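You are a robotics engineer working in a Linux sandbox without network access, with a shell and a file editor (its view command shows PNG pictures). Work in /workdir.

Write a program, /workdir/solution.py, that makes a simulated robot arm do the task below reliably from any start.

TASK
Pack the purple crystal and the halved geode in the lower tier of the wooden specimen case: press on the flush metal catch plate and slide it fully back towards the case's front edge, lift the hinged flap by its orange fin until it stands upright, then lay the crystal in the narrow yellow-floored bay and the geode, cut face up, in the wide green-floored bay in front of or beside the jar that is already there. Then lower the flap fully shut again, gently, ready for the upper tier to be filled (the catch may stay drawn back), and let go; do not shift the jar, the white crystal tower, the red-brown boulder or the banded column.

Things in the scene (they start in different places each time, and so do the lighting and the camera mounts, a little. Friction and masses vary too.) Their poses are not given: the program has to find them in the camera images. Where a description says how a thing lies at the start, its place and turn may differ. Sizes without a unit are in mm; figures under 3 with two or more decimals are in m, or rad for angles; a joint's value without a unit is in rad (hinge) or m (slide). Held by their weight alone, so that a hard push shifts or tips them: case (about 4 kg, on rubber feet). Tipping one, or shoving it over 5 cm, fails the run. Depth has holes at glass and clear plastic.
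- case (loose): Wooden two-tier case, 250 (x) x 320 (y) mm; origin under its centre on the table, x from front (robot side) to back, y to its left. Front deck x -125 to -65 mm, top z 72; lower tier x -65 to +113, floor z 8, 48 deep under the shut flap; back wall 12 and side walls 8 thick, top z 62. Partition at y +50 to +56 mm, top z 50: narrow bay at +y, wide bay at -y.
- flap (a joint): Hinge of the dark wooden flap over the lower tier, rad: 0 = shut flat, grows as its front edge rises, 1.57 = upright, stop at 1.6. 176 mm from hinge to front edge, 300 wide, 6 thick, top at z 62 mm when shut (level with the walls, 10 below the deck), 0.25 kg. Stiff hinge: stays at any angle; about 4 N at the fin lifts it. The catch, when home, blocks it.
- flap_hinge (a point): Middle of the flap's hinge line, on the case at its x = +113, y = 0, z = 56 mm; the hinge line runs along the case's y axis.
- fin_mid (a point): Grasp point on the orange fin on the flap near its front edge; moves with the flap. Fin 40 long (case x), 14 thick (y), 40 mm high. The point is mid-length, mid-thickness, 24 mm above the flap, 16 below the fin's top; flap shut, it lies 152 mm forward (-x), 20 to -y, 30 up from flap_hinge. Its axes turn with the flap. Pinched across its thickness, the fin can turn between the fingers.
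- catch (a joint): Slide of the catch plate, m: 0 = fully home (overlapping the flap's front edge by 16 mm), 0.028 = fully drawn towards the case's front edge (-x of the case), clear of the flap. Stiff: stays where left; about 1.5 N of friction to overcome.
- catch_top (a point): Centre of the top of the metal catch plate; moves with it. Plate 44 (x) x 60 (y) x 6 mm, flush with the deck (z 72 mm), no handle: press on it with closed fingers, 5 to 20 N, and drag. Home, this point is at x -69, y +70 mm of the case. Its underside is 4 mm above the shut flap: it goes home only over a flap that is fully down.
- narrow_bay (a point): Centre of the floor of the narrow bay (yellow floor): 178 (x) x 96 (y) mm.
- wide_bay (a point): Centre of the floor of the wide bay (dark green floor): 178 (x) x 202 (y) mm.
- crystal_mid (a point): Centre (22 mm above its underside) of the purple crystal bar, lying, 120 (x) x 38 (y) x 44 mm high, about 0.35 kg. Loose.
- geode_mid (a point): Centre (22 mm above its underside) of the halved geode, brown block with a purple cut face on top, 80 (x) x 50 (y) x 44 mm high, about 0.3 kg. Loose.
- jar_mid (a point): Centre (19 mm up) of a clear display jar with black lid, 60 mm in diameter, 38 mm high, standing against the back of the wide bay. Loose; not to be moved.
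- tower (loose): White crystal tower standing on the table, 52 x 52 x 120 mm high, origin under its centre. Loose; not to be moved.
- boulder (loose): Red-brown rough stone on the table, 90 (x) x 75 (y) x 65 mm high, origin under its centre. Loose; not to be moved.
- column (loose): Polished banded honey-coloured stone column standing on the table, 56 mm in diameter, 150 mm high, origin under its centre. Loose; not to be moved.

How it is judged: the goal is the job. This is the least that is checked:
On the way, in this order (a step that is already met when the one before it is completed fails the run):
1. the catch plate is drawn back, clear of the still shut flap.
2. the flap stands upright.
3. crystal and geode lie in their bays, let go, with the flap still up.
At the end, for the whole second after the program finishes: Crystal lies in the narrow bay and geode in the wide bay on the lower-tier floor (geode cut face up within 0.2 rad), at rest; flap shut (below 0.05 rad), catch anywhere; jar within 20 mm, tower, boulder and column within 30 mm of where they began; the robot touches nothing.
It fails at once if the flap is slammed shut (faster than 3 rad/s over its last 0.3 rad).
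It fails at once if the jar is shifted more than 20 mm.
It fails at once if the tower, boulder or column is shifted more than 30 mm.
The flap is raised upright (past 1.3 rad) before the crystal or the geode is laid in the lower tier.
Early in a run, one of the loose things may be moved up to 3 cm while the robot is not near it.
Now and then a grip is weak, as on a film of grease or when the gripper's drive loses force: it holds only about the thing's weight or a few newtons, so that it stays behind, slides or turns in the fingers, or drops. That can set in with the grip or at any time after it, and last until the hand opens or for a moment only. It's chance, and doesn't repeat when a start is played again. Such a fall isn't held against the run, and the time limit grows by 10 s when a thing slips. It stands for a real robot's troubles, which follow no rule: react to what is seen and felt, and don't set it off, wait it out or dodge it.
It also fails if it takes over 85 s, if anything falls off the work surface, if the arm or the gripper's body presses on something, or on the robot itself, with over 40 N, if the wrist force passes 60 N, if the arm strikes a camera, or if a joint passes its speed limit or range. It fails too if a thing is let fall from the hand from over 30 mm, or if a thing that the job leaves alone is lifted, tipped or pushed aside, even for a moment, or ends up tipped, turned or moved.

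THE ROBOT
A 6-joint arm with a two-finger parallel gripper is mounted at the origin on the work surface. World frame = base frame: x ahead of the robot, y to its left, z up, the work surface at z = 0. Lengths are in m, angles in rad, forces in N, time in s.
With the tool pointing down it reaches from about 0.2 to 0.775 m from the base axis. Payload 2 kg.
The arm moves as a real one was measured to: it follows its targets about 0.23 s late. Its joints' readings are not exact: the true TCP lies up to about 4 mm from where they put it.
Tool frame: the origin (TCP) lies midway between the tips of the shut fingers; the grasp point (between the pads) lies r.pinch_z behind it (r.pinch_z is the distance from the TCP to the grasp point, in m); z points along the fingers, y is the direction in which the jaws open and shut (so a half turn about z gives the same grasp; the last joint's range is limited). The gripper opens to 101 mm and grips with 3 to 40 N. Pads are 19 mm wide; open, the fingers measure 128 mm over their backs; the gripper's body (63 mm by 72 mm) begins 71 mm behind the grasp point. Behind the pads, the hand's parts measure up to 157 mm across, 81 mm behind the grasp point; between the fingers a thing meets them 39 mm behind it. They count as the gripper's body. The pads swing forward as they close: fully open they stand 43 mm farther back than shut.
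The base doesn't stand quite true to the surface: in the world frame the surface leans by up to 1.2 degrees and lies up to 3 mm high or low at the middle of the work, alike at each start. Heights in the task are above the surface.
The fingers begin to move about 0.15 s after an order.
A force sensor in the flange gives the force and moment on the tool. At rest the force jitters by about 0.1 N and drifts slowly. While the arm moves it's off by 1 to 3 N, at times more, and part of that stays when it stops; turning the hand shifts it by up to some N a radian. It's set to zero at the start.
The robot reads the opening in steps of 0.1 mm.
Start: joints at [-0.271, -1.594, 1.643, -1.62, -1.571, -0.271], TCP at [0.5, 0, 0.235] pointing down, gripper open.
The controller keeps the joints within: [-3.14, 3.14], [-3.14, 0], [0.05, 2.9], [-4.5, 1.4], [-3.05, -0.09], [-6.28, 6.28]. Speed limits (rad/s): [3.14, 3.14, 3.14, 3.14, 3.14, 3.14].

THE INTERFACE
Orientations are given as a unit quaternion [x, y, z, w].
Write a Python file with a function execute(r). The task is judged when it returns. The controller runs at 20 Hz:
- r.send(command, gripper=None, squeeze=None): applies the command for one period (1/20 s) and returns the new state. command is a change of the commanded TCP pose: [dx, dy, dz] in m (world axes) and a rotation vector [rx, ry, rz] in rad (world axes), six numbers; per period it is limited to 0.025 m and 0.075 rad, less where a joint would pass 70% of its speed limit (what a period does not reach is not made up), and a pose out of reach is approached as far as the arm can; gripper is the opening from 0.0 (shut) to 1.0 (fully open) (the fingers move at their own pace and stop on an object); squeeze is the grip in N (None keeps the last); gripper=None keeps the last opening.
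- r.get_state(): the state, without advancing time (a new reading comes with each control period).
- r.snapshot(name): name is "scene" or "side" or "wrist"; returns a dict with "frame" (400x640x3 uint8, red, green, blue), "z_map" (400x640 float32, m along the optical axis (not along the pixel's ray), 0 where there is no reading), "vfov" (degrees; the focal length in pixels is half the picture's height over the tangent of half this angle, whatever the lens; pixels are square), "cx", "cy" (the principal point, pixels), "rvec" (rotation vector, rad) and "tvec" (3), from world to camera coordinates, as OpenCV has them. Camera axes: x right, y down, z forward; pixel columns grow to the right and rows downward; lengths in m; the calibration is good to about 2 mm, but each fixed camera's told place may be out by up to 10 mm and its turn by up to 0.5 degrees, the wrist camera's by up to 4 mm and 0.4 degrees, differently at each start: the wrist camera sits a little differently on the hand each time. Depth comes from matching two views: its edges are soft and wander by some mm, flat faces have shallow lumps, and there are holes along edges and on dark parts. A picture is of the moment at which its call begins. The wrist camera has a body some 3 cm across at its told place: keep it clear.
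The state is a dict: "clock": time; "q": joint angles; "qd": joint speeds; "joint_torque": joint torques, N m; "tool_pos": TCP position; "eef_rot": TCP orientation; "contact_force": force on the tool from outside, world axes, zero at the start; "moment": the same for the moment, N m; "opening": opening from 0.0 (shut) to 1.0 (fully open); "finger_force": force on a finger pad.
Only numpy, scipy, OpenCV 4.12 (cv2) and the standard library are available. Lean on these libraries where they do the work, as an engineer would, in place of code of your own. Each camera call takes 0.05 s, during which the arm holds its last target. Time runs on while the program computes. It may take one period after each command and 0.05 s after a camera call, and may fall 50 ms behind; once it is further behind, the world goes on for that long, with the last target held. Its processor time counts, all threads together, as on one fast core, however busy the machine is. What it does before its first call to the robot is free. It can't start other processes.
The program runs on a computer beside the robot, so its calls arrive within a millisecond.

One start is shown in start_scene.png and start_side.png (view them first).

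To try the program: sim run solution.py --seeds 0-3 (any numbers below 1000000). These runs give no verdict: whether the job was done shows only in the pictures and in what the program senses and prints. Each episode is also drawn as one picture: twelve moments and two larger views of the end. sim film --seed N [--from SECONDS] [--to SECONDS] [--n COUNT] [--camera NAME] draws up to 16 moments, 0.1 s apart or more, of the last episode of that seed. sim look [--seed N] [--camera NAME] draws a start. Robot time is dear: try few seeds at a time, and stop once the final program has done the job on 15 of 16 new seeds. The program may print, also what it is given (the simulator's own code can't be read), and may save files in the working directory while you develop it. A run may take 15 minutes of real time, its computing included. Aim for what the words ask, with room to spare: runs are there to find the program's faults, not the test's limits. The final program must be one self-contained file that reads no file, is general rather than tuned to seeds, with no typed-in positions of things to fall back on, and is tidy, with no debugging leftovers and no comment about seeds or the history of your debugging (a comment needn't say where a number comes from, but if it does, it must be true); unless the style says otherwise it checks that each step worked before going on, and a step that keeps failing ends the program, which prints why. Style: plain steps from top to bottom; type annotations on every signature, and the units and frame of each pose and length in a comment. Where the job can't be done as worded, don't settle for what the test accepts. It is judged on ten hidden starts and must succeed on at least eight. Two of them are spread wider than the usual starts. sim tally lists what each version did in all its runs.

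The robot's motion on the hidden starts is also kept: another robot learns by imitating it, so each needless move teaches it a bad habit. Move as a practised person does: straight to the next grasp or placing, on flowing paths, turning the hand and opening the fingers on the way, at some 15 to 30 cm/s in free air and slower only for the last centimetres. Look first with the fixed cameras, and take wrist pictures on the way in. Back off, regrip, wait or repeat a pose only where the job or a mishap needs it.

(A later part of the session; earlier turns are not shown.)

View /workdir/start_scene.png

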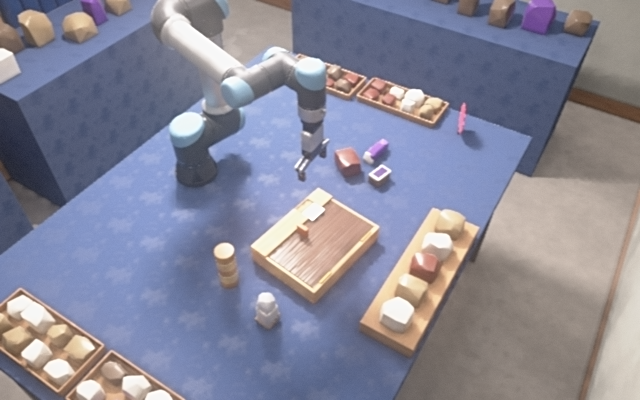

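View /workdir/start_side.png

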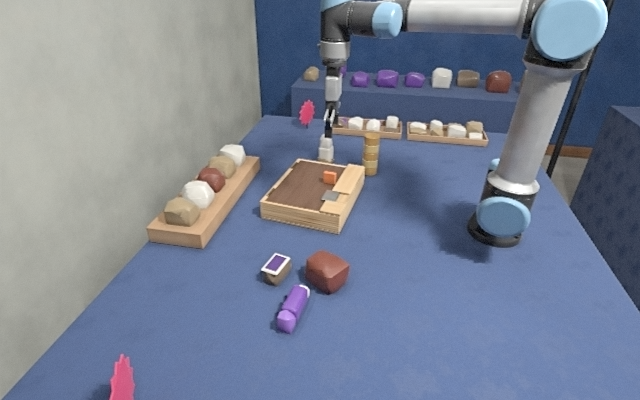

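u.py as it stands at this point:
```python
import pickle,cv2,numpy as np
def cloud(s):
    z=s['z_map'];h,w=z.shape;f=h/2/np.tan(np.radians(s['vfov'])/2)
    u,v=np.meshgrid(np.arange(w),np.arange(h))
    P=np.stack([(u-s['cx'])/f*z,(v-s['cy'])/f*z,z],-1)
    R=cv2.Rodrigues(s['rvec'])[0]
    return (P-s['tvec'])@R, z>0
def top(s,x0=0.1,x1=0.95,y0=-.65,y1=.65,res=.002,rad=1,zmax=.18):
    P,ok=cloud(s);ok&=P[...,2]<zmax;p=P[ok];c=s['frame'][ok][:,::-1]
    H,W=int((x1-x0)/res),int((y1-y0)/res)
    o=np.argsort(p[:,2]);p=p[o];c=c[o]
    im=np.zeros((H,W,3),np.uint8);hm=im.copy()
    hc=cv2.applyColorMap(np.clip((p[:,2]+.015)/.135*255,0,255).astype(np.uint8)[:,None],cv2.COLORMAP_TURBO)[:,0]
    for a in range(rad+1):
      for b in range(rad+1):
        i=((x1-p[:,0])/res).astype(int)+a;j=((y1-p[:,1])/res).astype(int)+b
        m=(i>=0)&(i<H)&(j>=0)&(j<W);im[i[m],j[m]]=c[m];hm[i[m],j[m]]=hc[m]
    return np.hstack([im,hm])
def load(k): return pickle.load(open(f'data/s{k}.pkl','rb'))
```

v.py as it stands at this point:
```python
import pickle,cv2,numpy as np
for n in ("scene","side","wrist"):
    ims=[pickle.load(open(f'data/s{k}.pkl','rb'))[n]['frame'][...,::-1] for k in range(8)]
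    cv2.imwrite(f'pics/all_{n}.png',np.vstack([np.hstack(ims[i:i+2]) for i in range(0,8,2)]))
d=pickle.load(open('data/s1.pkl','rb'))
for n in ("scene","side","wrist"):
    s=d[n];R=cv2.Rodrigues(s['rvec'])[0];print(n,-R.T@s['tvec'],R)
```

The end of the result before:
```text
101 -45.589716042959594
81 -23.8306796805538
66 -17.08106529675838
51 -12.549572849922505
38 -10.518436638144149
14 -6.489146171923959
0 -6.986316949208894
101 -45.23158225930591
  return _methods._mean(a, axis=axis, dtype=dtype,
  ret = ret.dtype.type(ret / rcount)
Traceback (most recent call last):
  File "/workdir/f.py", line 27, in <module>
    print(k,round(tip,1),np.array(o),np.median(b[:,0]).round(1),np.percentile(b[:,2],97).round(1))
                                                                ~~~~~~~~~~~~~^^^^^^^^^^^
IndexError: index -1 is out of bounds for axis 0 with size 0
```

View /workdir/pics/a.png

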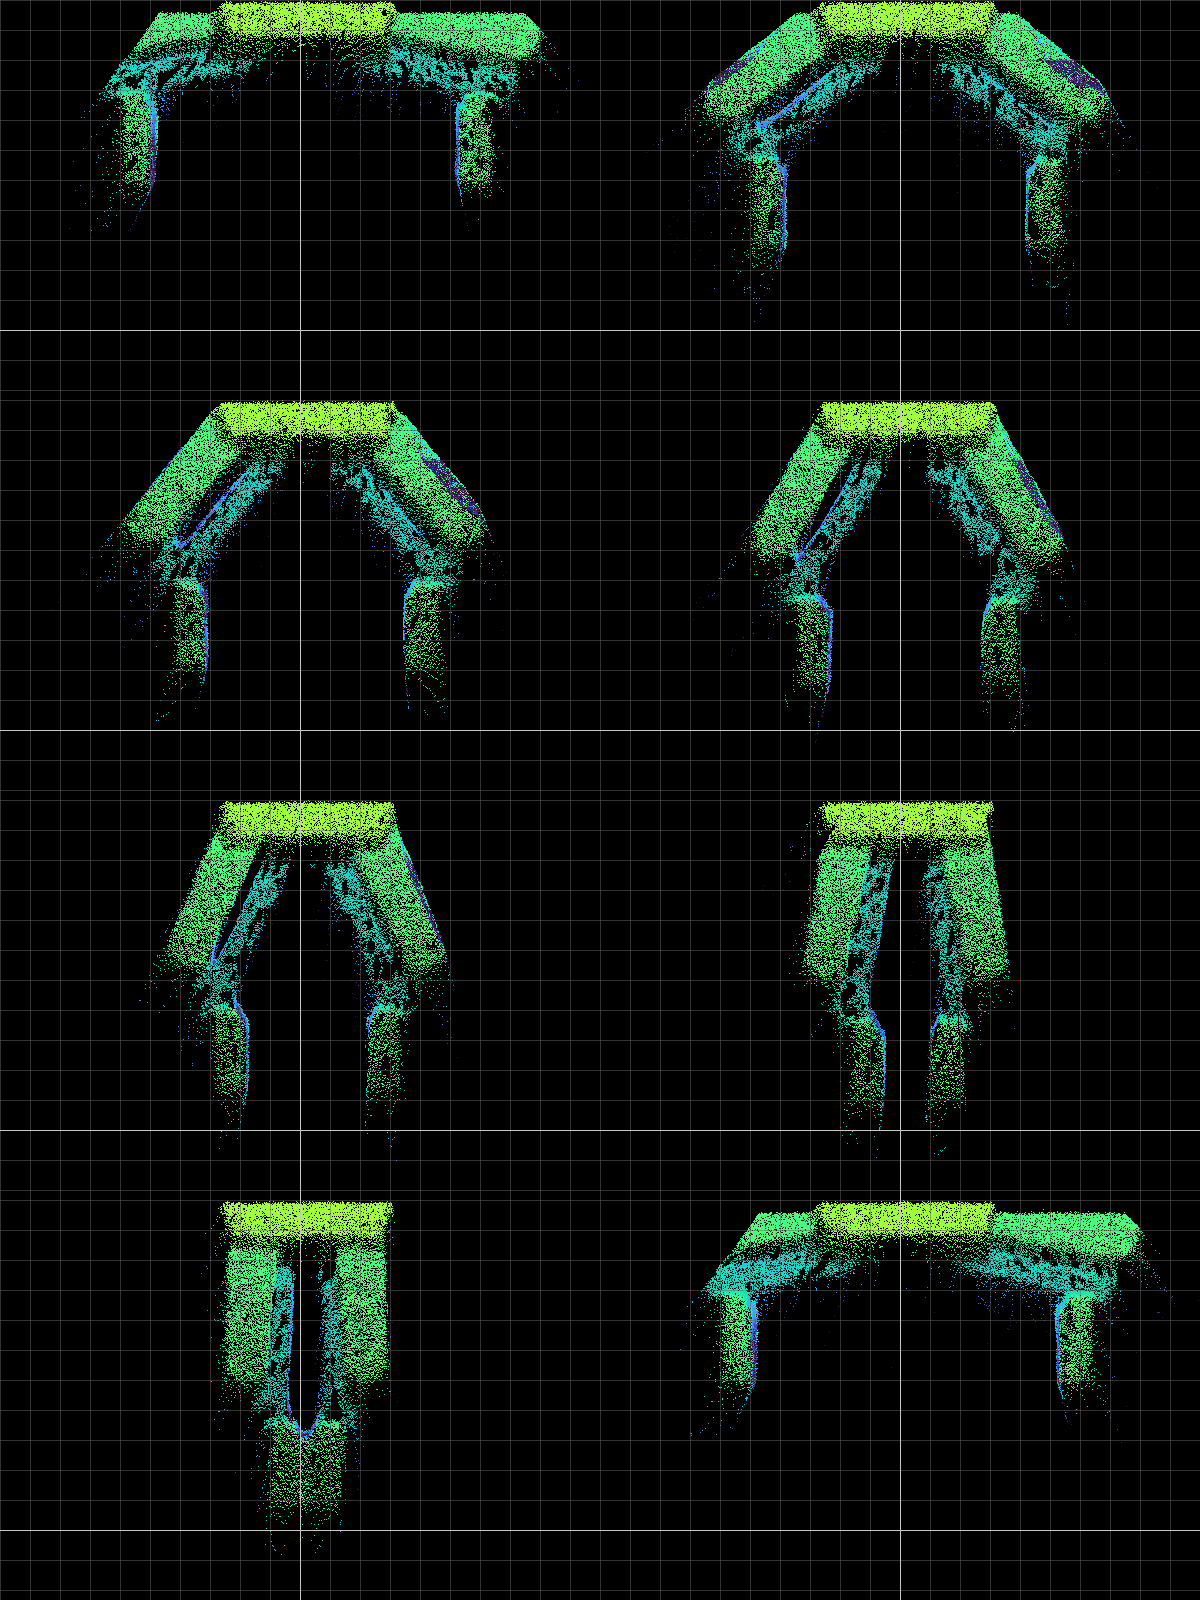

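```bash
cd /workdir; cat > f.py <<'E'
from u import *
from scipy.spatial.transform import Rotation as Ro
np.set_printoptions(precision=1,suppress=True,linewidth=200)
def tool(st,s):
    P,ok=cloud(s);ok&=s['z_map']<.21
    ok=cv2.erode(ok.astype(np.uint8),np.ones((3,3)))>0
    return (P[ok]-st['tool_pos'])@Ro.from_quat(st['eef_rot']).as_matrix()*1000
for k in range(8):
    d=load(k);p=tool(d['state'],d['wrist'])
    q=p[(p[:,2]>-68)&(p[:,2]<-54)]
    o=[]
    for sg in(1,-1):
        a=q[q[:,1]*sg>0];xf=np.percentile(a[:,0],75)
        inn=a[(a[:,0]<xf-5)&(a[:,0]>xf-14)&(abs(a[:,1])<57)]
        yi=np.median(inn[:,1])
        f=p[(abs(p[:,0]-xf)<2.5)&(abs(p[:,1]-yi-sg*7)<4)&(p[:,2]>-85)]
        o+=[xf,yi,np.percentile(f[:,2],98)]
    print(k,np.array(o),(np.array(o[:3])+o[3:])/2)
    P,ok=cloud(d['wrist']);w=P[ok&(abs(P[...,2])<.012)]
    for _ in range(4):
        A=np.c_[w[:,:2]-[.5,0],np.ones(len(w))];c=np.linalg.lstsq(A,w[:,2],rcond=None)[0];e=w[:,2]-A@c;w=w[abs(e)<2*e.std()]
    print('   table',c*1000)
E
python3 f.py
```

```text
0 [  9.7  51.3 -49.    9.5 -49.9 -49.1] [  9.6   0.7 -49.1]
   table [-2.6 -1.7  0.8]
1 [  7.6  52.4 -49.    7.2 -48.7 -50.5] [  7.4   1.8 -49.7]
   table [-1.8  0.8  1.4]
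2 [  8.2  48.6 -47.6   7.6 -52.5 -48.5] [  7.9  -1.9 -48. ]
   table [-2.  -3.1  0.6]
3 [  7.1  51.5 -48.7   7.  -48.9 -47.5] [  7.1   1.3 -48.1]
   table [-0.  -8.4  2.2]
4 [ 10.4  51.  -46.1   9.4 -49.7 -44. ] [  9.9   0.6 -45.1]
   table [-2.7 -3.1 -2.6]
5 [  9.9  52.1 -51.4   9.4 -48.5 -52.5] [  9.6   1.8 -52. ]
   table [-2.4 -2.4  4.1]
6 [ 12.3  51.9 -45.3  12.3 -48.2 -46.4] [ 12.3   1.8 -45.9]
   table [-0.3 -5.7 -0.6]
7 [  9.8  50.  -49.4   8.9 -51.2 -49.3] [  9.3  -0.6 -49.3]
   table [-4.4 -5.5  1.2]
```

```bash
cd /workdir; cat > g.py <<'E'
from u import *
rows=[]
for k in range(8):
    d=load(k);row=[]
    for n in('scene','side'):
        s=d[n];P,ok=cloud(s);f=cv2.GaussianBlur(s['frame'],(3,3),0).astype(np.float32);S=f.sum(2)+15
        R,G,B=[f[...,i]/S for i in range(3)]
        zone=ok&(np.hypot(P[...,0],P[...,1])<.85)&(P[...,0]>.15)
        t=zone&(abs(P[...,2])<.015)
        print(k,n,np.percentile((B-R)[t],[2,50,98]).round(3),np.percentile((G-R)[t],[2,50,98]).round(3))
        pur=np.minimum(R,B)-G
        im=s['frame'][...,::-1].copy();m=im.copy()
        m[(B-R>.5*np.median((B-R)[t]))&(pur<0.0)]=0
        m[(pur>.02)&(B>R)]=(0,255,0)
        sl=np.s_[100:350,170:430] if n=='scene' else np.s_[120:370,180:440]
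        row+=[im[sl],m[sl]]
    rows.append(np.hstack(row))
cv2.imwrite('pics/a.png',cv2.resize(np.vstack(rows[:4]),None,fx=1.6,fy=1.6))
cv2.imwrite('pics/b.png',cv2.resize(np.vstack(rows[4:]),None,fx=1.6,fy=1.6))
E
python3 g.py
```

View /workdir/pics/a.png

View /workdir/pics/b.png

```text
0 scene [-0.134  0.133  0.142] [-0.08   0.033  0.037]
0 side [0.078 0.153 0.173] [0.007 0.047 0.053]
1 scene [0.055 0.122 0.142] [-0.003  0.029  0.038]
1 side [-0.123  0.138  0.145] [-0.068  0.042  0.045]
2 scene [-0.105  0.138  0.15 ] [-0.071  0.035  0.04 ]
2 side [-0.037  0.169  0.185] [-0.035  0.053  0.059]
3 scene [-0.151  0.133  0.146] [-0.089  0.029  0.034]
3 side [-0.078  0.15   0.156] [-0.051  0.043  0.046]
4 scene [-0.145  0.118  0.133] [-0.085  0.029  0.037]
4 side [-0.099  0.133  0.16 ] [-0.056  0.043  0.052]
5 scene [-0.074  0.126  0.143] [-0.055  0.031  0.039]
5 side [0.03  0.168 0.202] [-0.015  0.054  0.065]
6 scene [-0.151  0.14   0.15 ] [-0.084  0.029  0.034]
6 side [-0.013  0.152  0.16 ] [-0.024  0.042  0.046]
7 scene [-0.133  0.13   0.141] [-0.076  0.031  0.036]
7 side [-0.01   0.146  0.165] [-0.022  0.048  0.054]
```

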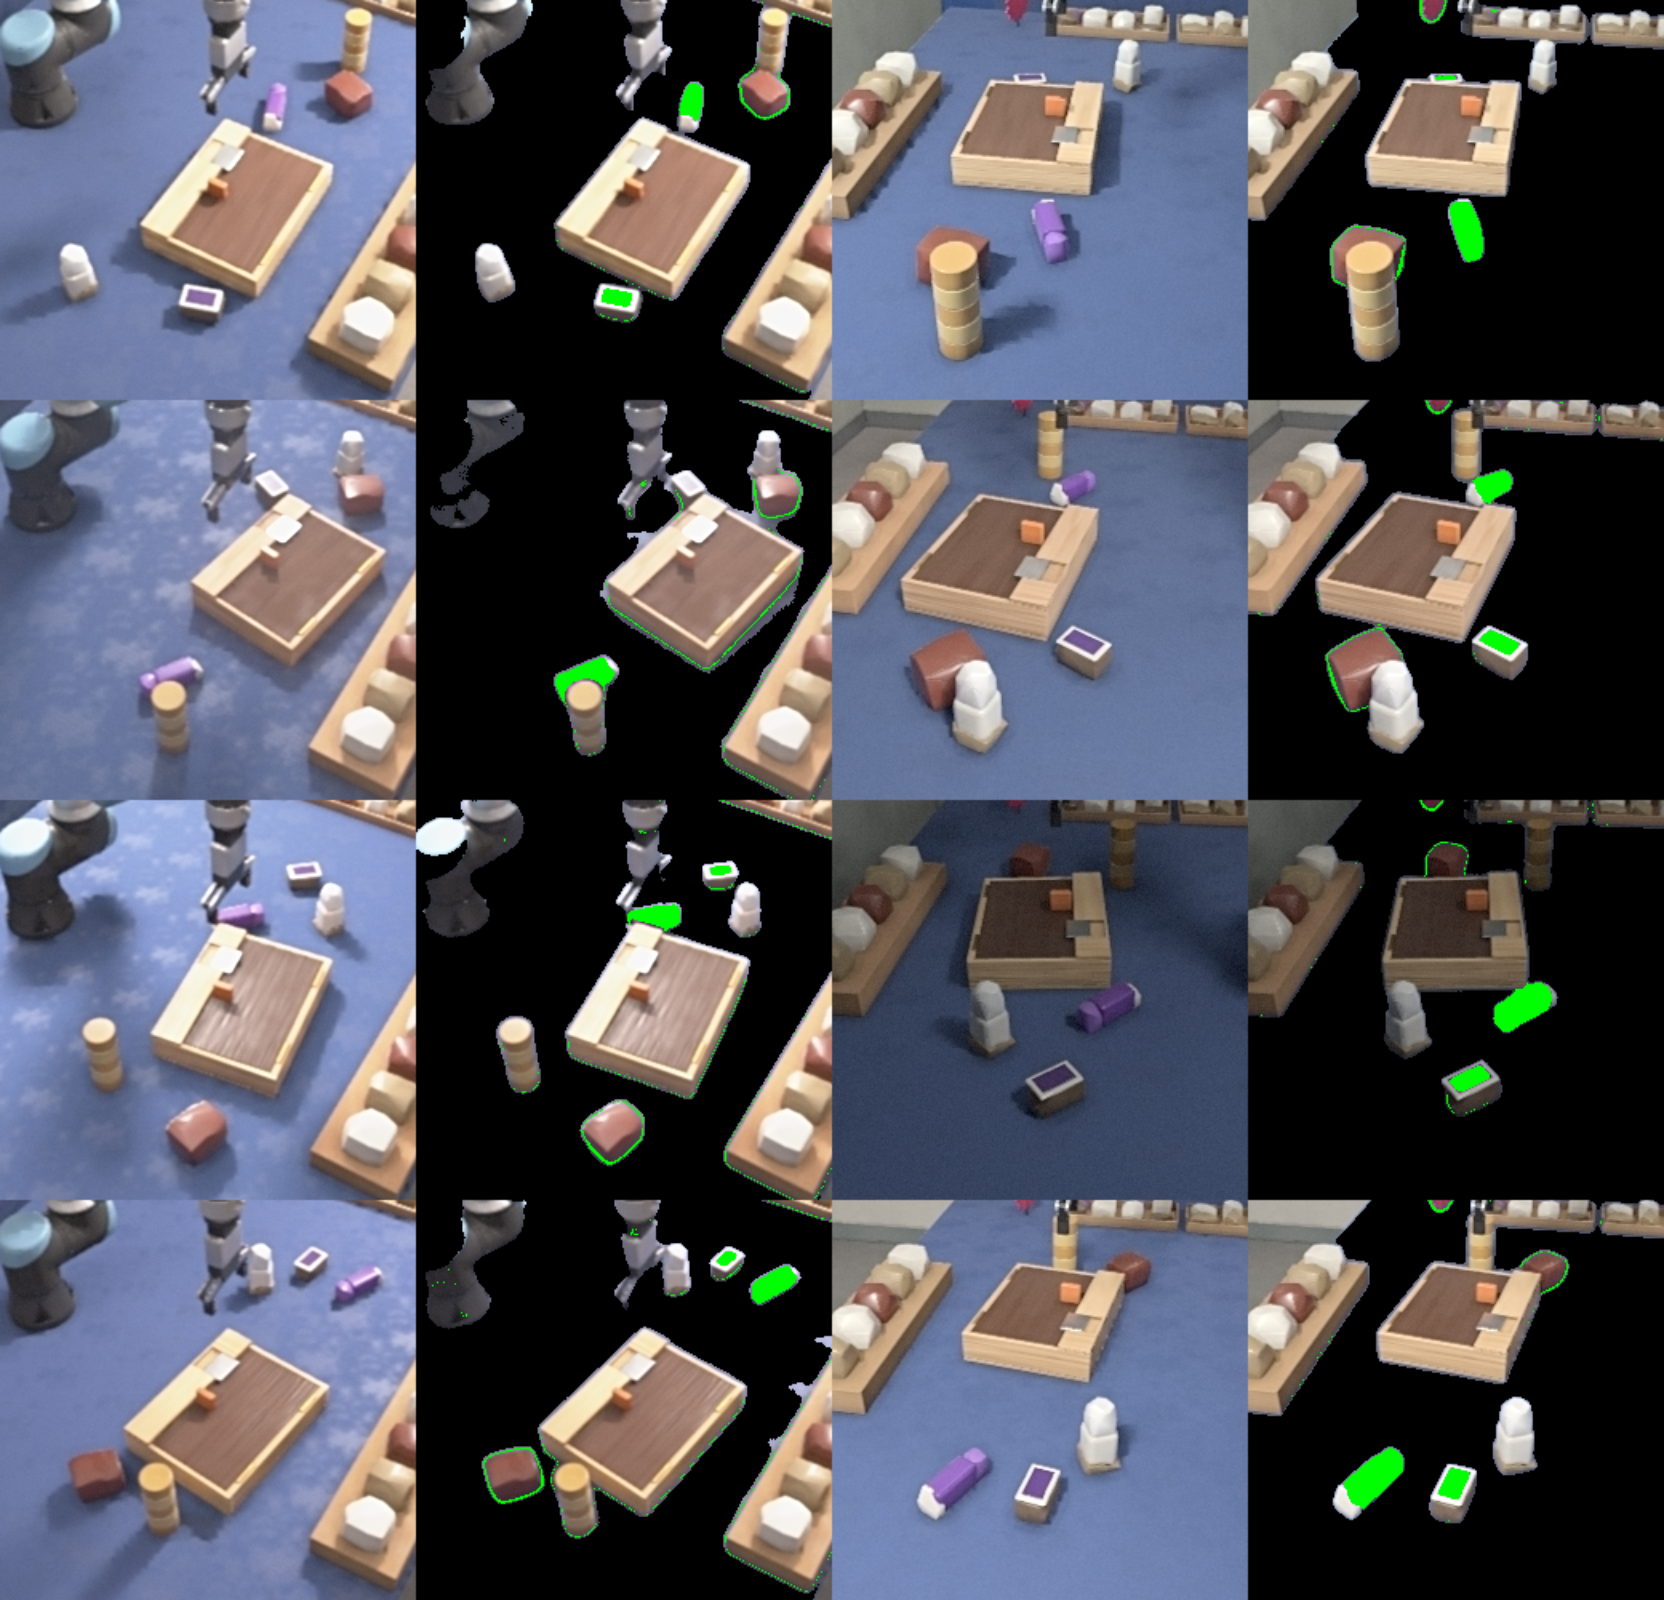

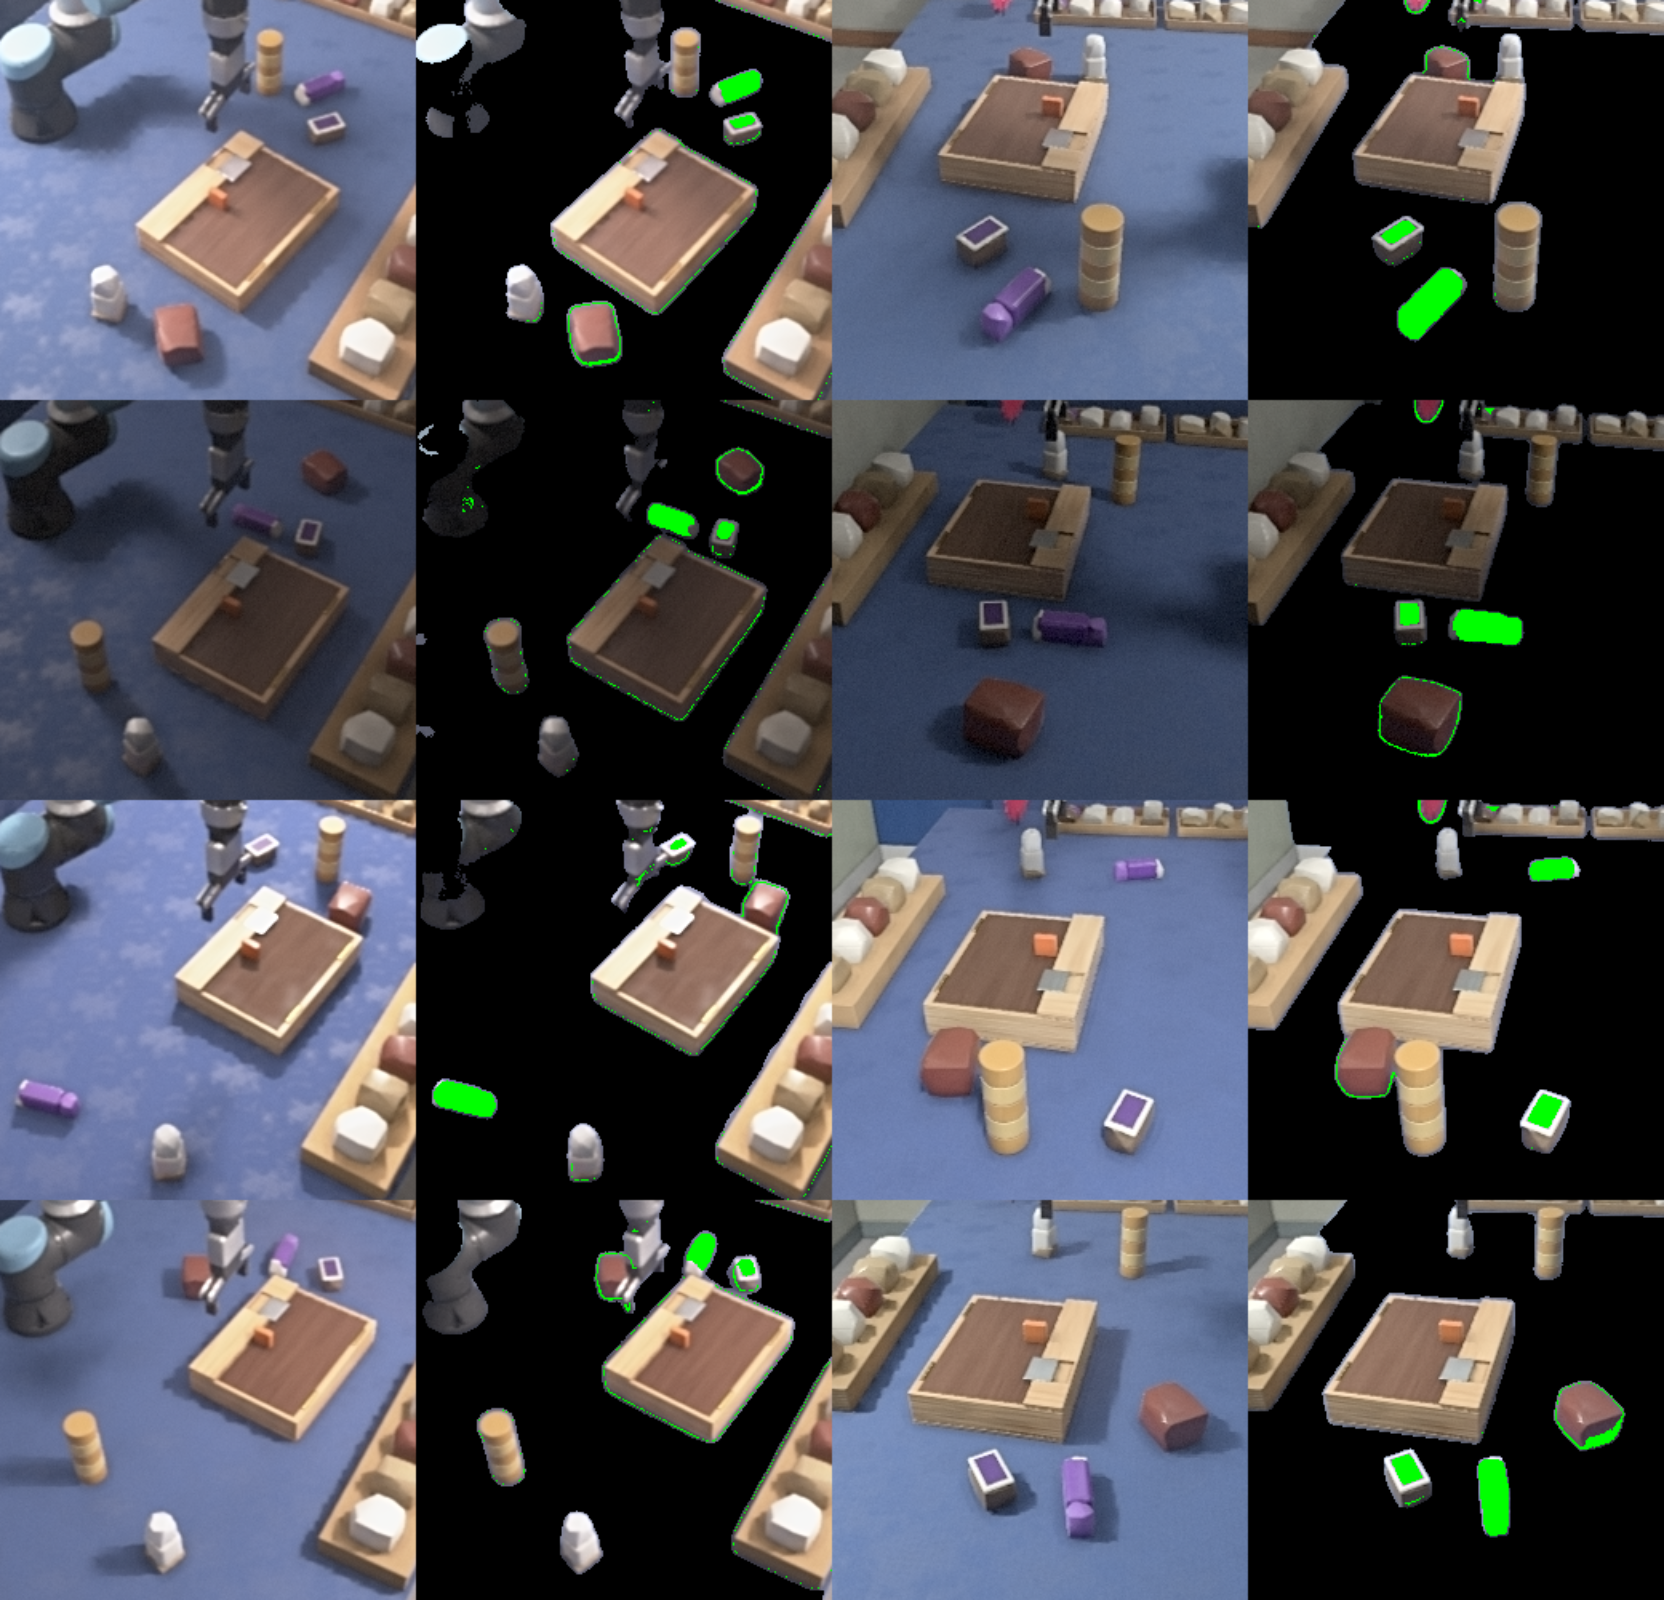

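```bash
cd /workdir; cat > p1.py <<'E'
"""Pack the crystal and the geode in the specimen case.

Lengths are in m, angles in rad, forces in N, times in s. Frames:
  table frame  the robot's base frame, levelled so that the work surface is z = 0
  case frame   origin under the case's centre, x from its front to its back, y to its left
  tool frame   origin at the TCP, z along the fingers, y along the jaws' travel
The fingers always point down, so a hand pose is [x, y, z, yaw] of the TCP in the table
frame; yaw is the heading of the tool's x axis, the side on which the wrist camera sits.
"""
from __future__ import annotations

from dataclasses import dataclass, replace
from functools import cached_property
from typing import Any, Callable, Sequence

import cv2
import numpy as np
from scipy.spatial.transform import Rotation

cv2.setNumThreads(1)
Array = np.ndarray

# The case (m, case frame).
CASE_HALF = (0.125, 0.160)
DECK_BACK, DECK_TOP, WALL_TOP, FLOOR = -0.065, 0.072, 0.062, 0.008
HINGE_X, HINGE_Z = 0.113, 0.056
FLAP_LENGTH, FLAP_HALF_WIDTH, FLAP_THICKNESS = 0.176, 0.150, 0.006
FIN_Y, FIN_ALONG, FIN_ABOVE = -0.020, 0.152, 0.030   # fin_mid from the hinge line
FIN_THICKNESS = 0.014
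CATCH_X, CATCH_Y, CATCH_TRAVEL, CATCH_HALF_LENGTH = -0.069, 0.070, 0.028, 0.022
UPRIGHT = 1.56                                       # rad, a little short of the flap's stop

# The hand (m, tool frame) and its pace.
FULL_OPENING = 0.101
PERIOD = 0.05                                        # s
FAST, NEAR, SLOW = 0.28, 0.16, 0.06                  # m/s: free air, near things, last stretch
ACCELERATION = 0.9                                   # m/s^2
TURN_RATE = 1.35                                     # rad/s
TRIES = 4


class Failed(Exception):
    """A step did not work, and the program cannot go on."""


# ---------------------------------------------------------------- geometry

def turn(yaw: float) -> Array:
    """Matrix of a turn by yaw (rad) about z."""
    c, s = np.cos(yaw), np.sin(yaw)
    return np.array([[c, -s, 0.0], [s, c, 0.0], [0.0, 0.0, 1.0]])


def nearest_yaw(yaw: float, near: float, period: float = np.pi) -> float:
    """Of yaw plus whole periods, the angle closest to near (all rad)."""
    return yaw + period * round((near - yaw) / period)


@dataclass(frozen=True)
class Frame:
    """A level frame: origin x, y (m) and yaw (rad) in the table frame."""
    x: float
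    y: float
    yaw: float

    def to_table(self, points: Array | Sequence[float]) -> Array:
        """Points (m) from this frame into the table frame."""
        return np.asarray(points) @ turn(self.yaw).T + [self.x, self.y, 0.0]

    def from_table(self, points: Array) -> Array:
        """Points (m) from the table frame into this frame."""
        return (points - [self.x, self.y, 0.0]) @ turn(self.yaw)

    def pose(self, point: Array | Sequence[float], near_yaw: float) -> Array:
        """Hand pose at a point (m, this frame), jaws along y, turned least from near_yaw."""
        return np.append(self.to_table(point), nearest_yaw(self.yaw, near_yaw))


def pad_setback(opening: float) -> float:
    """How far (m) the fingertips stand behind the TCP at an opening (m)."""
    link, shut = 0.055, 0.058
    return link * (np.sqrt(1 - shut ** 2) - np.sqrt(1 - (shut + opening / 2 / link) ** 2))


def fin_point(angle: float) -> Array:
    """fin_mid (m, case frame) with the flap at angle (rad)."""
    c, s = np.cos(angle), np.sin(angle)
    return np.array([HINGE_X - FIN_ALONG * c + FIN_ABOVE * s, FIN_Y,
                     HINGE_Z + FIN_ALONG * s + FIN_ABOVE * c])


def raised(pose: Array, by: float) -> Array:
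    """The hand pose moved up by a height (m)."""
    return pose + [0.0, 0.0, by, 0.0]


# ---------------------------------------------------------------- pictures

@dataclass(frozen=True)
class View:
    """A picture with its camera's pose."""
    image: Array        # red, green, blue
    depth: Array        # m along the optical axis
    focal: float        # pixels
    centre: Array       # principal point, pixels
    axes: Array         # columns: the camera's axes in the table frame
    origin: Array       # m, table frame

    def moved(self, rotation: Array, shift: Array) -> View:
        """The same picture with the camera rotated, then shifted (m)."""
        return replace(self, axes=rotation @ self.axes, origin=rotation @ self.origin + shift)

    def halved(self) -> View:
        """The same picture at half the resolution."""
        return replace(self, image=self.image[::2, ::2], depth=self.depth[::2, ::2],
                       focal=self.focal / 2, centre=self.centre / 2)

    def project(self, points: Array) -> tuple[Array, Array]:
        """Pixels and depths (m) of points (m, table frame)."""
        local = (points - self.origin) @ self.axes
        depth = np.maximum(local[..., 2], 1e-3)
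        return local[..., :2] / depth[..., None] * self.focal + self.centre, depth

    @cached_property
    def points(self) -> Array:
        """What each pixel sees (m, table frame); the camera's own place where depth is missing."""
        rows, cols = self.depth.shape
        right = ((np.arange(cols) - self.centre[0]) / self.focal).astype(np.float32)
        down = ((np.arange(rows) - self.centre[1]) / self.focal).astype(np.float32)[:, None]
        local = cv2.merge([right * self.depth, down * self.depth, np.ascontiguousarray(self.depth)])
        return cv2.transform(local, np.column_stack([self.axes, self.origin]))

    @cached_property
    def shares(self) -> tuple[Array, Array, Array, Array]:
        """Red, green and blue as shares of the brightness, and the brightness."""
        red, green, blue = cv2.split(cv2.GaussianBlur(self.image, (3, 3), 0).astype(np.float32))
        light = red + green + blue + 15
        return red / light, green / light, blue / light, light

    @cached_property
    def purple(self) -> Array:
        red, green, blue, _ = self.shares
        return (red - green > 0.015) & (blue - red > 0.025) & (blue - green > 0.06)

    @cached_property
    def solid(self) -> Array:
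        """Pixels that have depth and are not the blue table cloth."""
        red, green, blue, _ = self.shares
        return (self.depth > 0) & ~((blue - red > 0.06) & (green > red))


def take_view(r: Any, name: str) -> View:
    """A picture, with the camera's told pose in the base frame."""
    shot = r.snapshot(name)
    axes = cv2.Rodrigues(np.asarray(shot["rvec"], float))[0].T
    focal = shot["frame"].shape[0] / 2 / np.tan(np.radians(shot["vfov"]) / 2)
    return View(shot["frame"], shot["z_map"], focal, np.array([shot["cx"], shot["cy"]]),
                axes, -axes @ shot["tvec"])


def levelling(view: View) -> tuple[Array, Array]:
    """Rotation and shift (m) that bring the cloth seen in the view to z = 0."""
    small = view.halved().halved()
    cloth = small.points[~small.solid & (small.depth > 0)].astype(float)
    cloth = cloth[(abs(cloth[:, 2]) < 0.04) & (np.hypot(cloth[:, 0], cloth[:, 1]) < 0.8)]
    if len(cloth) < 200:
        raise Failed("the table is not in view")
    terms = np.column_stack([cloth[:, :2], np.ones(len(cloth))])
    keep = abs(cloth[:, 2] - np.median(cloth[:, 2])) < 0.012
    for _ in range(4):
        plane = np.linalg.lstsq(terms[keep], cloth[keep, 2], rcond=None)[0]
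        misfit = abs(terms @ plane - cloth[:, 2])
        keep = misfit < 3 * np.median(misfit[keep])
    rotation = Rotation.from_rotvec([-plane[1], plane[0], 0.0]).as_matrix()
    return rotation, np.array([0.0, 0.0, -plane[2]])


def mount_error(view: View, state: dict) -> Array:
    """How far (m, tool frame) the open pads appear from where they are, in a wrist view."""
    near = cv2.erode(((view.depth > 0) & (view.depth < 0.21)).astype(np.uint8), np.ones((3, 3))) > 0
    hand = (view.points[near] - state["tool_pos"]) @ Rotation.from_quat(state["eef_rot"]).as_matrix()
    corners = []
    for side in (1, -1):
        finger = hand[side * hand[:, 1] > 0.04]
        pad = finger[abs(finger[:, 2] + 0.061) < 0.007]
        if len(pad) < 100:
            return np.zeros(3)
        front = np.percentile(pad[:, 0], 75)
        face = pad[(abs(pad[:, 0] - front + 0.0095) < 0.0045) & (abs(pad[:, 1]) < 0.057), 1]
        if len(face) < 10:
            return np.zeros(3)
        inner = np.median(face)
        edge = (abs(finger[:, 0] - front) < 0.0025) & (abs(finger[:, 1] - inner - side * 0.007) < 0.004)
        corners.append([front, inner, np.percentile(finger[edge, 2], 98)])
    usual = [0.0093, 0.0, -0.0484]   # m, tool frame: this measure's mean over several mountings
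    return np.clip(np.mean(corners, axis=0) - usual, -0.005, 0.005)


def best_rectangle(points: Array, around: Array, span: float, cell: float,
                   size: Sequence[float], yaws: Array) -> tuple[Frame, float]:
    """The rectangle of a size (m) that the points fill best, with a free rim, and its score.

    Points and around are in m, table frame; span is half the side of the searched square
    and cell its grid step (m). A score of 1 is a perfect match.
    """
    count = int(2 * span / cell) | 1
    middle = count // 2
    index = np.rint((points[:, :2] - around[:2]) / cell).astype(int) + middle
    index = index[((index >= 0) & (index < count)).all(axis=1)]
    grid = np.zeros((count, count), np.float32)
    grid[index[:, 1], index[:, 0]] = 1
    grid = cv2.morphologyEx(grid, cv2.MORPH_CLOSE, np.ones((3, 3)))
    inner = tuple(int(side / cell) | 1 for side in size)
    outer = (inner[0] + 6, inner[1] + 6)
    best = (Frame(around[0], around[1], 0.0), -np.inf)
    for yaw in yaws:
        turned = cv2.warpAffine(grid, cv2.getRotationMatrix2D((middle, middle), np.degrees(yaw), 1), grid.shape)
        inside, whole = (cv2.boxFilter(turned, -1, box, normalize=False, borderType=cv2.BORDER_CONSTANT)
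                         for box in (inner, outer))
        _, score, _, (col, row) = cv2.minMaxLoc(2 * inside - whole)
        score /= inner[0] * inner[1]
        if score > best[1]:
            x, y, _ = Frame(around[0], around[1], yaw).to_table([(col - middle) * cell, (row - middle) * cell, 0])
            best = (Frame(x, y, yaw), score)
    return best


def rough_case(views: Sequence[View]) -> Frame:
    """The shut case, from the heights that the fixed cameras see."""
    tops = np.vstack([v.points[v.solid & (abs(v.points[..., 2] - 0.066) < 0.018)] for v in views])
    tops = tops[np.hypot(tops[:, 0], tops[:, 1]) < 0.9]
    case, score = best_rectangle(tops, np.zeros(2) + [0.45, 0.0], 0.6, 0.008,
                                 2 * np.array(CASE_HALF), np.arange(-1.2, 1.21, 0.06))
    if score < 0.5:
        raise Failed("the case is not in view")
    return case


def fit_case(view: View, case: Frame) -> Frame | None:
    """The case's pose refined on its outline against the cloth; None if too little of it shows."""
    half_x, half_y = CASE_HALF
    outline = [((end * half_x, y), (end, 0)) for end in (-1, 1) for y in np.linspace(-0.145, 0.145, 30)]
    outline += [((x, side * half_y), (0, side)) for side in (-1, 1) for x in np.linspace(-0.115, 0.115, 24)]
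    spots, normals = (np.pad(np.array(part, float), ((0, 0), (0, 1))) for part in zip(*outline))
    facing = ((case.from_table(view.origin) - spots) * normals).sum(axis=1) > 0
    spots[:, 2] = np.where(facing, 0.002, np.where(spots[:, 0] < DECK_BACK, DECK_TOP, WALL_TOP))
    levers = np.column_stack([normals[:, :2], np.cross(spots, normals)[:, 2]])
    blueness = cv2.GaussianBlur(view.image[..., 2].astype(np.float32) - view.image[..., 0], (3, 3), 0)
    for reach in (0.04, 0.012):
        steps = np.linspace(-reach, reach, 61)
        pixels, depths = view.project(case.to_table(spots[:, None] + steps[:, None] * normals[:, None]))
        pixels = pixels.astype(np.float32)
        profile = cv2.remap(blueness, pixels, None, cv2.INTER_LINEAR, borderValue=np.nan)
        seen = cv2.remap(view.depth, pixels, None, cv2.INTER_NEAREST)
        profile[(seen > 0) & (seen < depths - 0.07)] = np.nan
        rise = np.nan_to_num(profile[:, 6:] - profile[:, :-6])
        rise[np.nan_to_num(profile[:, 6:]) <= 0] = 0
        strength = rise.max(axis=1)
        peak = np.maximum(rise - 0.7 * strength[:, None], 0) + 1e-9
        offsets = peak @ steps[3:-3] / peak.sum(axis=1)
        found = strength > 8
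        change = np.zeros(3)
        for scale in (reach, reach / 3, reach / 6, reach / 8):
            weight = found / (1 + ((levers @ change - offsets) / scale) ** 2) ** 2
            normal = levers.T @ (levers * weight[:, None]) + np.diag([1e-2, 1e-2, 1e-4])
            change = np.linalg.solve(normal, levers.T @ (weight * offsets))
        x, y, _ = case.to_table([change[0], change[1], 0])
        case = Frame(x, y, case.yaw + change[2])
    agree = found & (abs(levers @ change - offsets) < 0.003)
    return case if (abs(normals[agree, :2]).sum(axis=0) >= 7).all() else None


def flap_angle(view: View, case: Frame) -> float | None:
    """The flap's angle (rad) in a wrist view; None if too little of it shows."""
    small = view.halved().halved()
    local = case.from_table(small.points[small.depth > 0.1]) - [HINGE_X, 0, HINGE_Z]
    radius = np.hypot(local[:, 0], local[:, 2])
    keep = (abs(local[:, 1]) < 0.14) & (abs(local[:, 1] - FIN_Y) > 0.05) & (radius > 0.06) & (radius < 0.165)
    bearing, radius = np.arctan2(local[keep, 2], -local[keep, 0]), radius[keep]
    camera = case.from_table(view.origin)
    sees_top = bearing < np.arctan2(camera[2] - HINGE_Z, HINGE_X - camera[0])
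    angles = bearing - sees_top * FLAP_THICKNESS / radius
    counts, edges = np.histogram(angles, np.arange(-0.1, 1.75, 0.03))
    counts = np.convolve(counts, np.ones(3), "same")
    if counts.max() < 40:
        return None
    return float(np.median(angles[abs(angles - edges[counts.argmax()] - 0.015) < 0.06]))


# ---------------------------------------------------------------- the arm

def rounded(corners: Sequence[Array], speeds: Sequence[float], blend: float) -> tuple[Array, Array]:
    """Dense hand poses along straight legs with rounded corners, and the speed (m/s) at each.

    A corner's curve starts at most blend (m) before it; speeds has one entry for each leg.
    """
    legs = [(a, b, speed) for a, b, speed in zip(corners, corners[1:], speeds) if abs(b - a).max() > 1e-5]
    if not legs:
        return np.array([corners[-1]] * 2), np.full(2, speeds[-1])
    t = np.linspace(0, 1, 13)[1:, None]
    poses, caps = [legs[0][0][None]], [np.array([legs[0][2]])]
    cuts = [min(0.5, blend / max(np.linalg.norm(b[:3] - a[:3]), 1e-6)) for a, b, _ in legs]
    for i, (a, b, speed) in enumerate(legs):
        last = i == len(legs) - 1
        start, end = poses[-1][-1], b if last else b + (a - b) * cuts[i]
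        if abs(end - start).max() > 1e-6:
            poses.append(start + (end - start) * t)
            caps.append(np.full(len(t), speed))
        if not last:
            onward = b + (legs[i + 1][1] - b) * cuts[i + 1]
            poses.append((1 - t) ** 2 * end + 2 * t * (1 - t) * b + t ** 2 * onward)
            caps.append(np.linspace(speed, legs[i + 1][2], len(t)))
    return np.vstack(poses), np.concatenate(caps)


def timed(poses: Array, caps: Array, start_speed: float, end_speed: float) -> Array:
    """One hand pose for each control period along dense poses, within speed caps (m/s)."""
    steps = np.diff(poses, axis=0) * [1, 1, 1, FAST / TURN_RATE]
    lengths = np.maximum(np.linalg.norm(steps, axis=1), 1e-7)
    last_joint = np.diff(poses[:, 3] - np.arctan2(poses[:, 1], poses[:, 0]))
    least_time = np.max([np.linalg.norm(steps[:, :3], axis=1) / caps[1:], abs(steps[:, 3]) / FAST,
                         abs(last_joint) / 1.9, np.full(len(steps), 1e-7)], axis=0)
    speed = np.concatenate([[start_speed], lengths / least_time])
    speed[-1] = min(speed[-1], end_speed)
    bend = np.linalg.norm(np.diff(steps / lengths[:, None], axis=0), axis=1) / lengths[1:]
    speed[1:-1] = np.minimum(speed[1:-1], np.sqrt(1.5 * ACCELERATION / (bend + 1e-6)))
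    for i in range(len(steps)):
        speed[i + 1] = min(speed[i + 1], np.sqrt(speed[i] ** 2 + 2 * ACCELERATION * lengths[i]))
    for i in reversed(range(len(steps))):
        speed[i] = min(speed[i], np.sqrt(speed[i + 1] ** 2 + 2 * ACCELERATION * lengths[i]))
    clock = np.concatenate([[0], np.cumsum(2 * lengths / np.maximum(speed[1:] + speed[:-1], 1e-3))])
    ticks = np.linspace(0, clock[-1], int(np.ceil(clock[-1] / PERIOD)) + 1)[1:]
    return np.column_stack([np.interp(ticks, clock, column) for column in poses.T])


class Arm:
    """The robot, driven in hand poses (table frame). It starts by calibrating the wrist camera."""

    def __init__(self, r: Any) -> None:
        self.r = r
        self.state = r.get_state()
        view = take_view(r, "wrist")
        self.mount_error = mount_error(view, self.state)            # m, tool frame
        view = view.moved(np.eye(3), -self.tool_axes() @ self.mount_error)
        self.level, self.lift = levelling(view)                     # base frame to table frame
        self.first_view = view.moved(self.level, self.lift)
        self.target = np.zeros(4)                                   # commanded hand pose
        self.target = self.pose()
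        self.speed = 0.0                                            # m/s, commanded
        self.jaws, self.squeeze = FULL_OPENING, 20.0                # m and N, commanded

    def tool_axes(self) -> Array:
        """Columns: the tool's axes in the base frame."""
        return Rotation.from_quat(self.state["eef_rot"]).as_matrix()

    def pose(self) -> Array:
        """The measured hand pose."""
        axes = self.tool_axes()
        yaw = nearest_yaw(np.arctan2(axes[1, 0], axes[0, 0]), self.target[3], 2 * np.pi)
        return np.append(self.level @ self.state["tool_pos"] + self.lift, yaw)

    def opening(self) -> float:
        """The measured gap between the pads (m)."""
        return self.state["opening"] * FULL_OPENING

    def force(self) -> Array:
        """The force on the tool (N, base frame), with the sensor's drift."""
        return np.asarray(self.state["contact_force"])

    def look(self) -> View:
        """A wrist view in the table frame."""
        self.state = self.r.get_state()
        shift = self.lift - self.tool_axes() @ self.mount_error
        return take_view(self.r, "wrist").moved(self.level, shift)

    def step(self, pose: Array) -> None:
        """Command a hand pose for one period."""
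        change = pose - self.target
        change /= max(1.0, np.linalg.norm(change[:3]) / 0.024, abs(change[3]) / 0.074)
        self.state = self.r.send([*(change[:3] @ self.level), 0.0, 0.0, change[3]],
                                 gripper=self.jaws / FULL_OPENING, squeeze=self.squeeze)
        self.target = self.target + change
        self.speed = float(np.linalg.norm(change[:3])) / PERIOD

    def wait(self, seconds: float, until: Callable[[], bool] = lambda: False) -> bool:
        """Hold still for a time (s) or until a condition holds; says whether it came to hold."""
        for _ in range(round(seconds / PERIOD)):
            if until():
                return True
            self.step(self.target)
        return until()

    def move(self, poses: Sequence[Array], speeds: Sequence[float], end_speed: float = 0.0,
             blend: float = 0.035, stop: Callable[[], bool] = lambda: False) -> bool:
        """Flow through hand poses at each leg's speed (m/s); False if stop cut the move short."""
        for pose in timed(*rounded([self.target, *poses], speeds, blend), self.speed, end_speed):
            self.step(pose)
            if stop():
                return False
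        return True

    def settle(self, within: float) -> None:
        """Let the arm catch up with its target to within a distance (m)."""
        self.wait(0.8, lambda: np.linalg.norm(self.pose()[:3] - self.target[:3]) < within)

    def grip(self, squeeze: float) -> float:
        """Close the fingers with a force (N); the gap (m) at which they stop."""
        self.jaws, self.squeeze = 0.0, squeeze
        self.wait(0.2)
        for _ in range(30):
            before = self.opening()
            self.step(self.target)
            if abs(self.opening() - before) < 0.0004:
                break
        return self.opening()
E
cat > t1.py <<'E'
import pickle,time,numpy as np,cv2
from p1 import *
class R:
    def __init__(s,d): s.d=d
    def snapshot(s,n): return s.d[n]
    def get_state(s): return s.d['state']
for k in range(8):
    r=R(pickle.load(open(f'data/s{k}.pkl','rb')));t=time.time()
    a=Arm(r);vs=[take_view(r,n) for n in('scene','side')];vs=[v.moved(*levelling(v)) for v in vs];t1=time.time()
    c=rough_case(vs);t2=time.time()
    f=lambda c:c and np.round([c.x*1e3,c.y*1e3,np.degrees(c.yaw)],1)
    w=fit_case(a.first_view,c);t3=time.time()
    print(k,f(c),f(w),[f(fit_case(v,c)) for v in vs],round(flap_angle(a.first_view,w),3),np.round([t1-t,t2-t1,t3-t2],3))
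    v=a.first_view;o=v.solid&(v.points[...,2]>.095)&(v.points[...,2]<.11);p=w.from_table(v.points[o]);p=p[(abs(p[:,1]+.02)<.02)&(abs(p[:,0]+.04)<.04)]
    print('   fin',(np.percentile(p,[2,98],axis=0).mean(0)*1e3).round(1))
E
python3 t1.py
```

```text
0 [546. -40.   0.] [544.2 -44.4   1.2] [array([541.7, -47.4,   1.5]), array([544.3, -36.7,   1.6])] 0.003 [0.028 0.034 0.003]
   fin [-35.5 -20.   99.6]
1 [578.8  82.3 -10.3] [586.   84.4  -8.4] [array([576.9,  91.3,  -8.5]), None] 0.002 [0.016 0.023 0.003]
   fin [-37.2 -19.2  99.6]
2 [541.2 -21.2   6.9] [542.2 -17.4   7.6] [array([545.9, -21.2,   8.4]), None] 0.002 [0.015 0.022 0.003]
   fin [-36.8 -20.6  99.8]
3 [556.6 -84.4 -10.3] [544.5 -85.4  -7.3] [array([540.9, -67.1,  -7.2]), array([558.3, -74.9,  -6.9])] -0.002 [0.018 0.026 0.003]
   fin [-38.4 -19.7  99. ]
4 [541.3 -30.6 -13.8] [539.1 -35.4  -7.3] [array([515.2, -29.2,  -7.1]), None] 0.001 [0.022 0.034 0.005]
   fin [-37.1 -19.9  99.6]
5 [578. -40.   0.] [578.9 -45.5  -2.2] [None, None] 0.0 [0.022 0.03  0.004]
   fin [-37.1 -19.5  99.4]
6 [544.1  98.5  -3.4] [552.   95.1  -4. ] [array([538.1,  91. ,  -4.1]), array([550.7, 103.2,  -3.4])] -0.0 [0.022 0.034 0.005]
   fin [-37.1 -20.2  99.2]
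7 [561.5 121.5  -3.4] [555.9 113.3  -4.7] [array([554.1, 134. ,  -5.1]), array([563. , 121.1,  -4.2])] 0.001 [0.015 0.023 0.003]
   fin [-37.3 -19.4  99.4]
```

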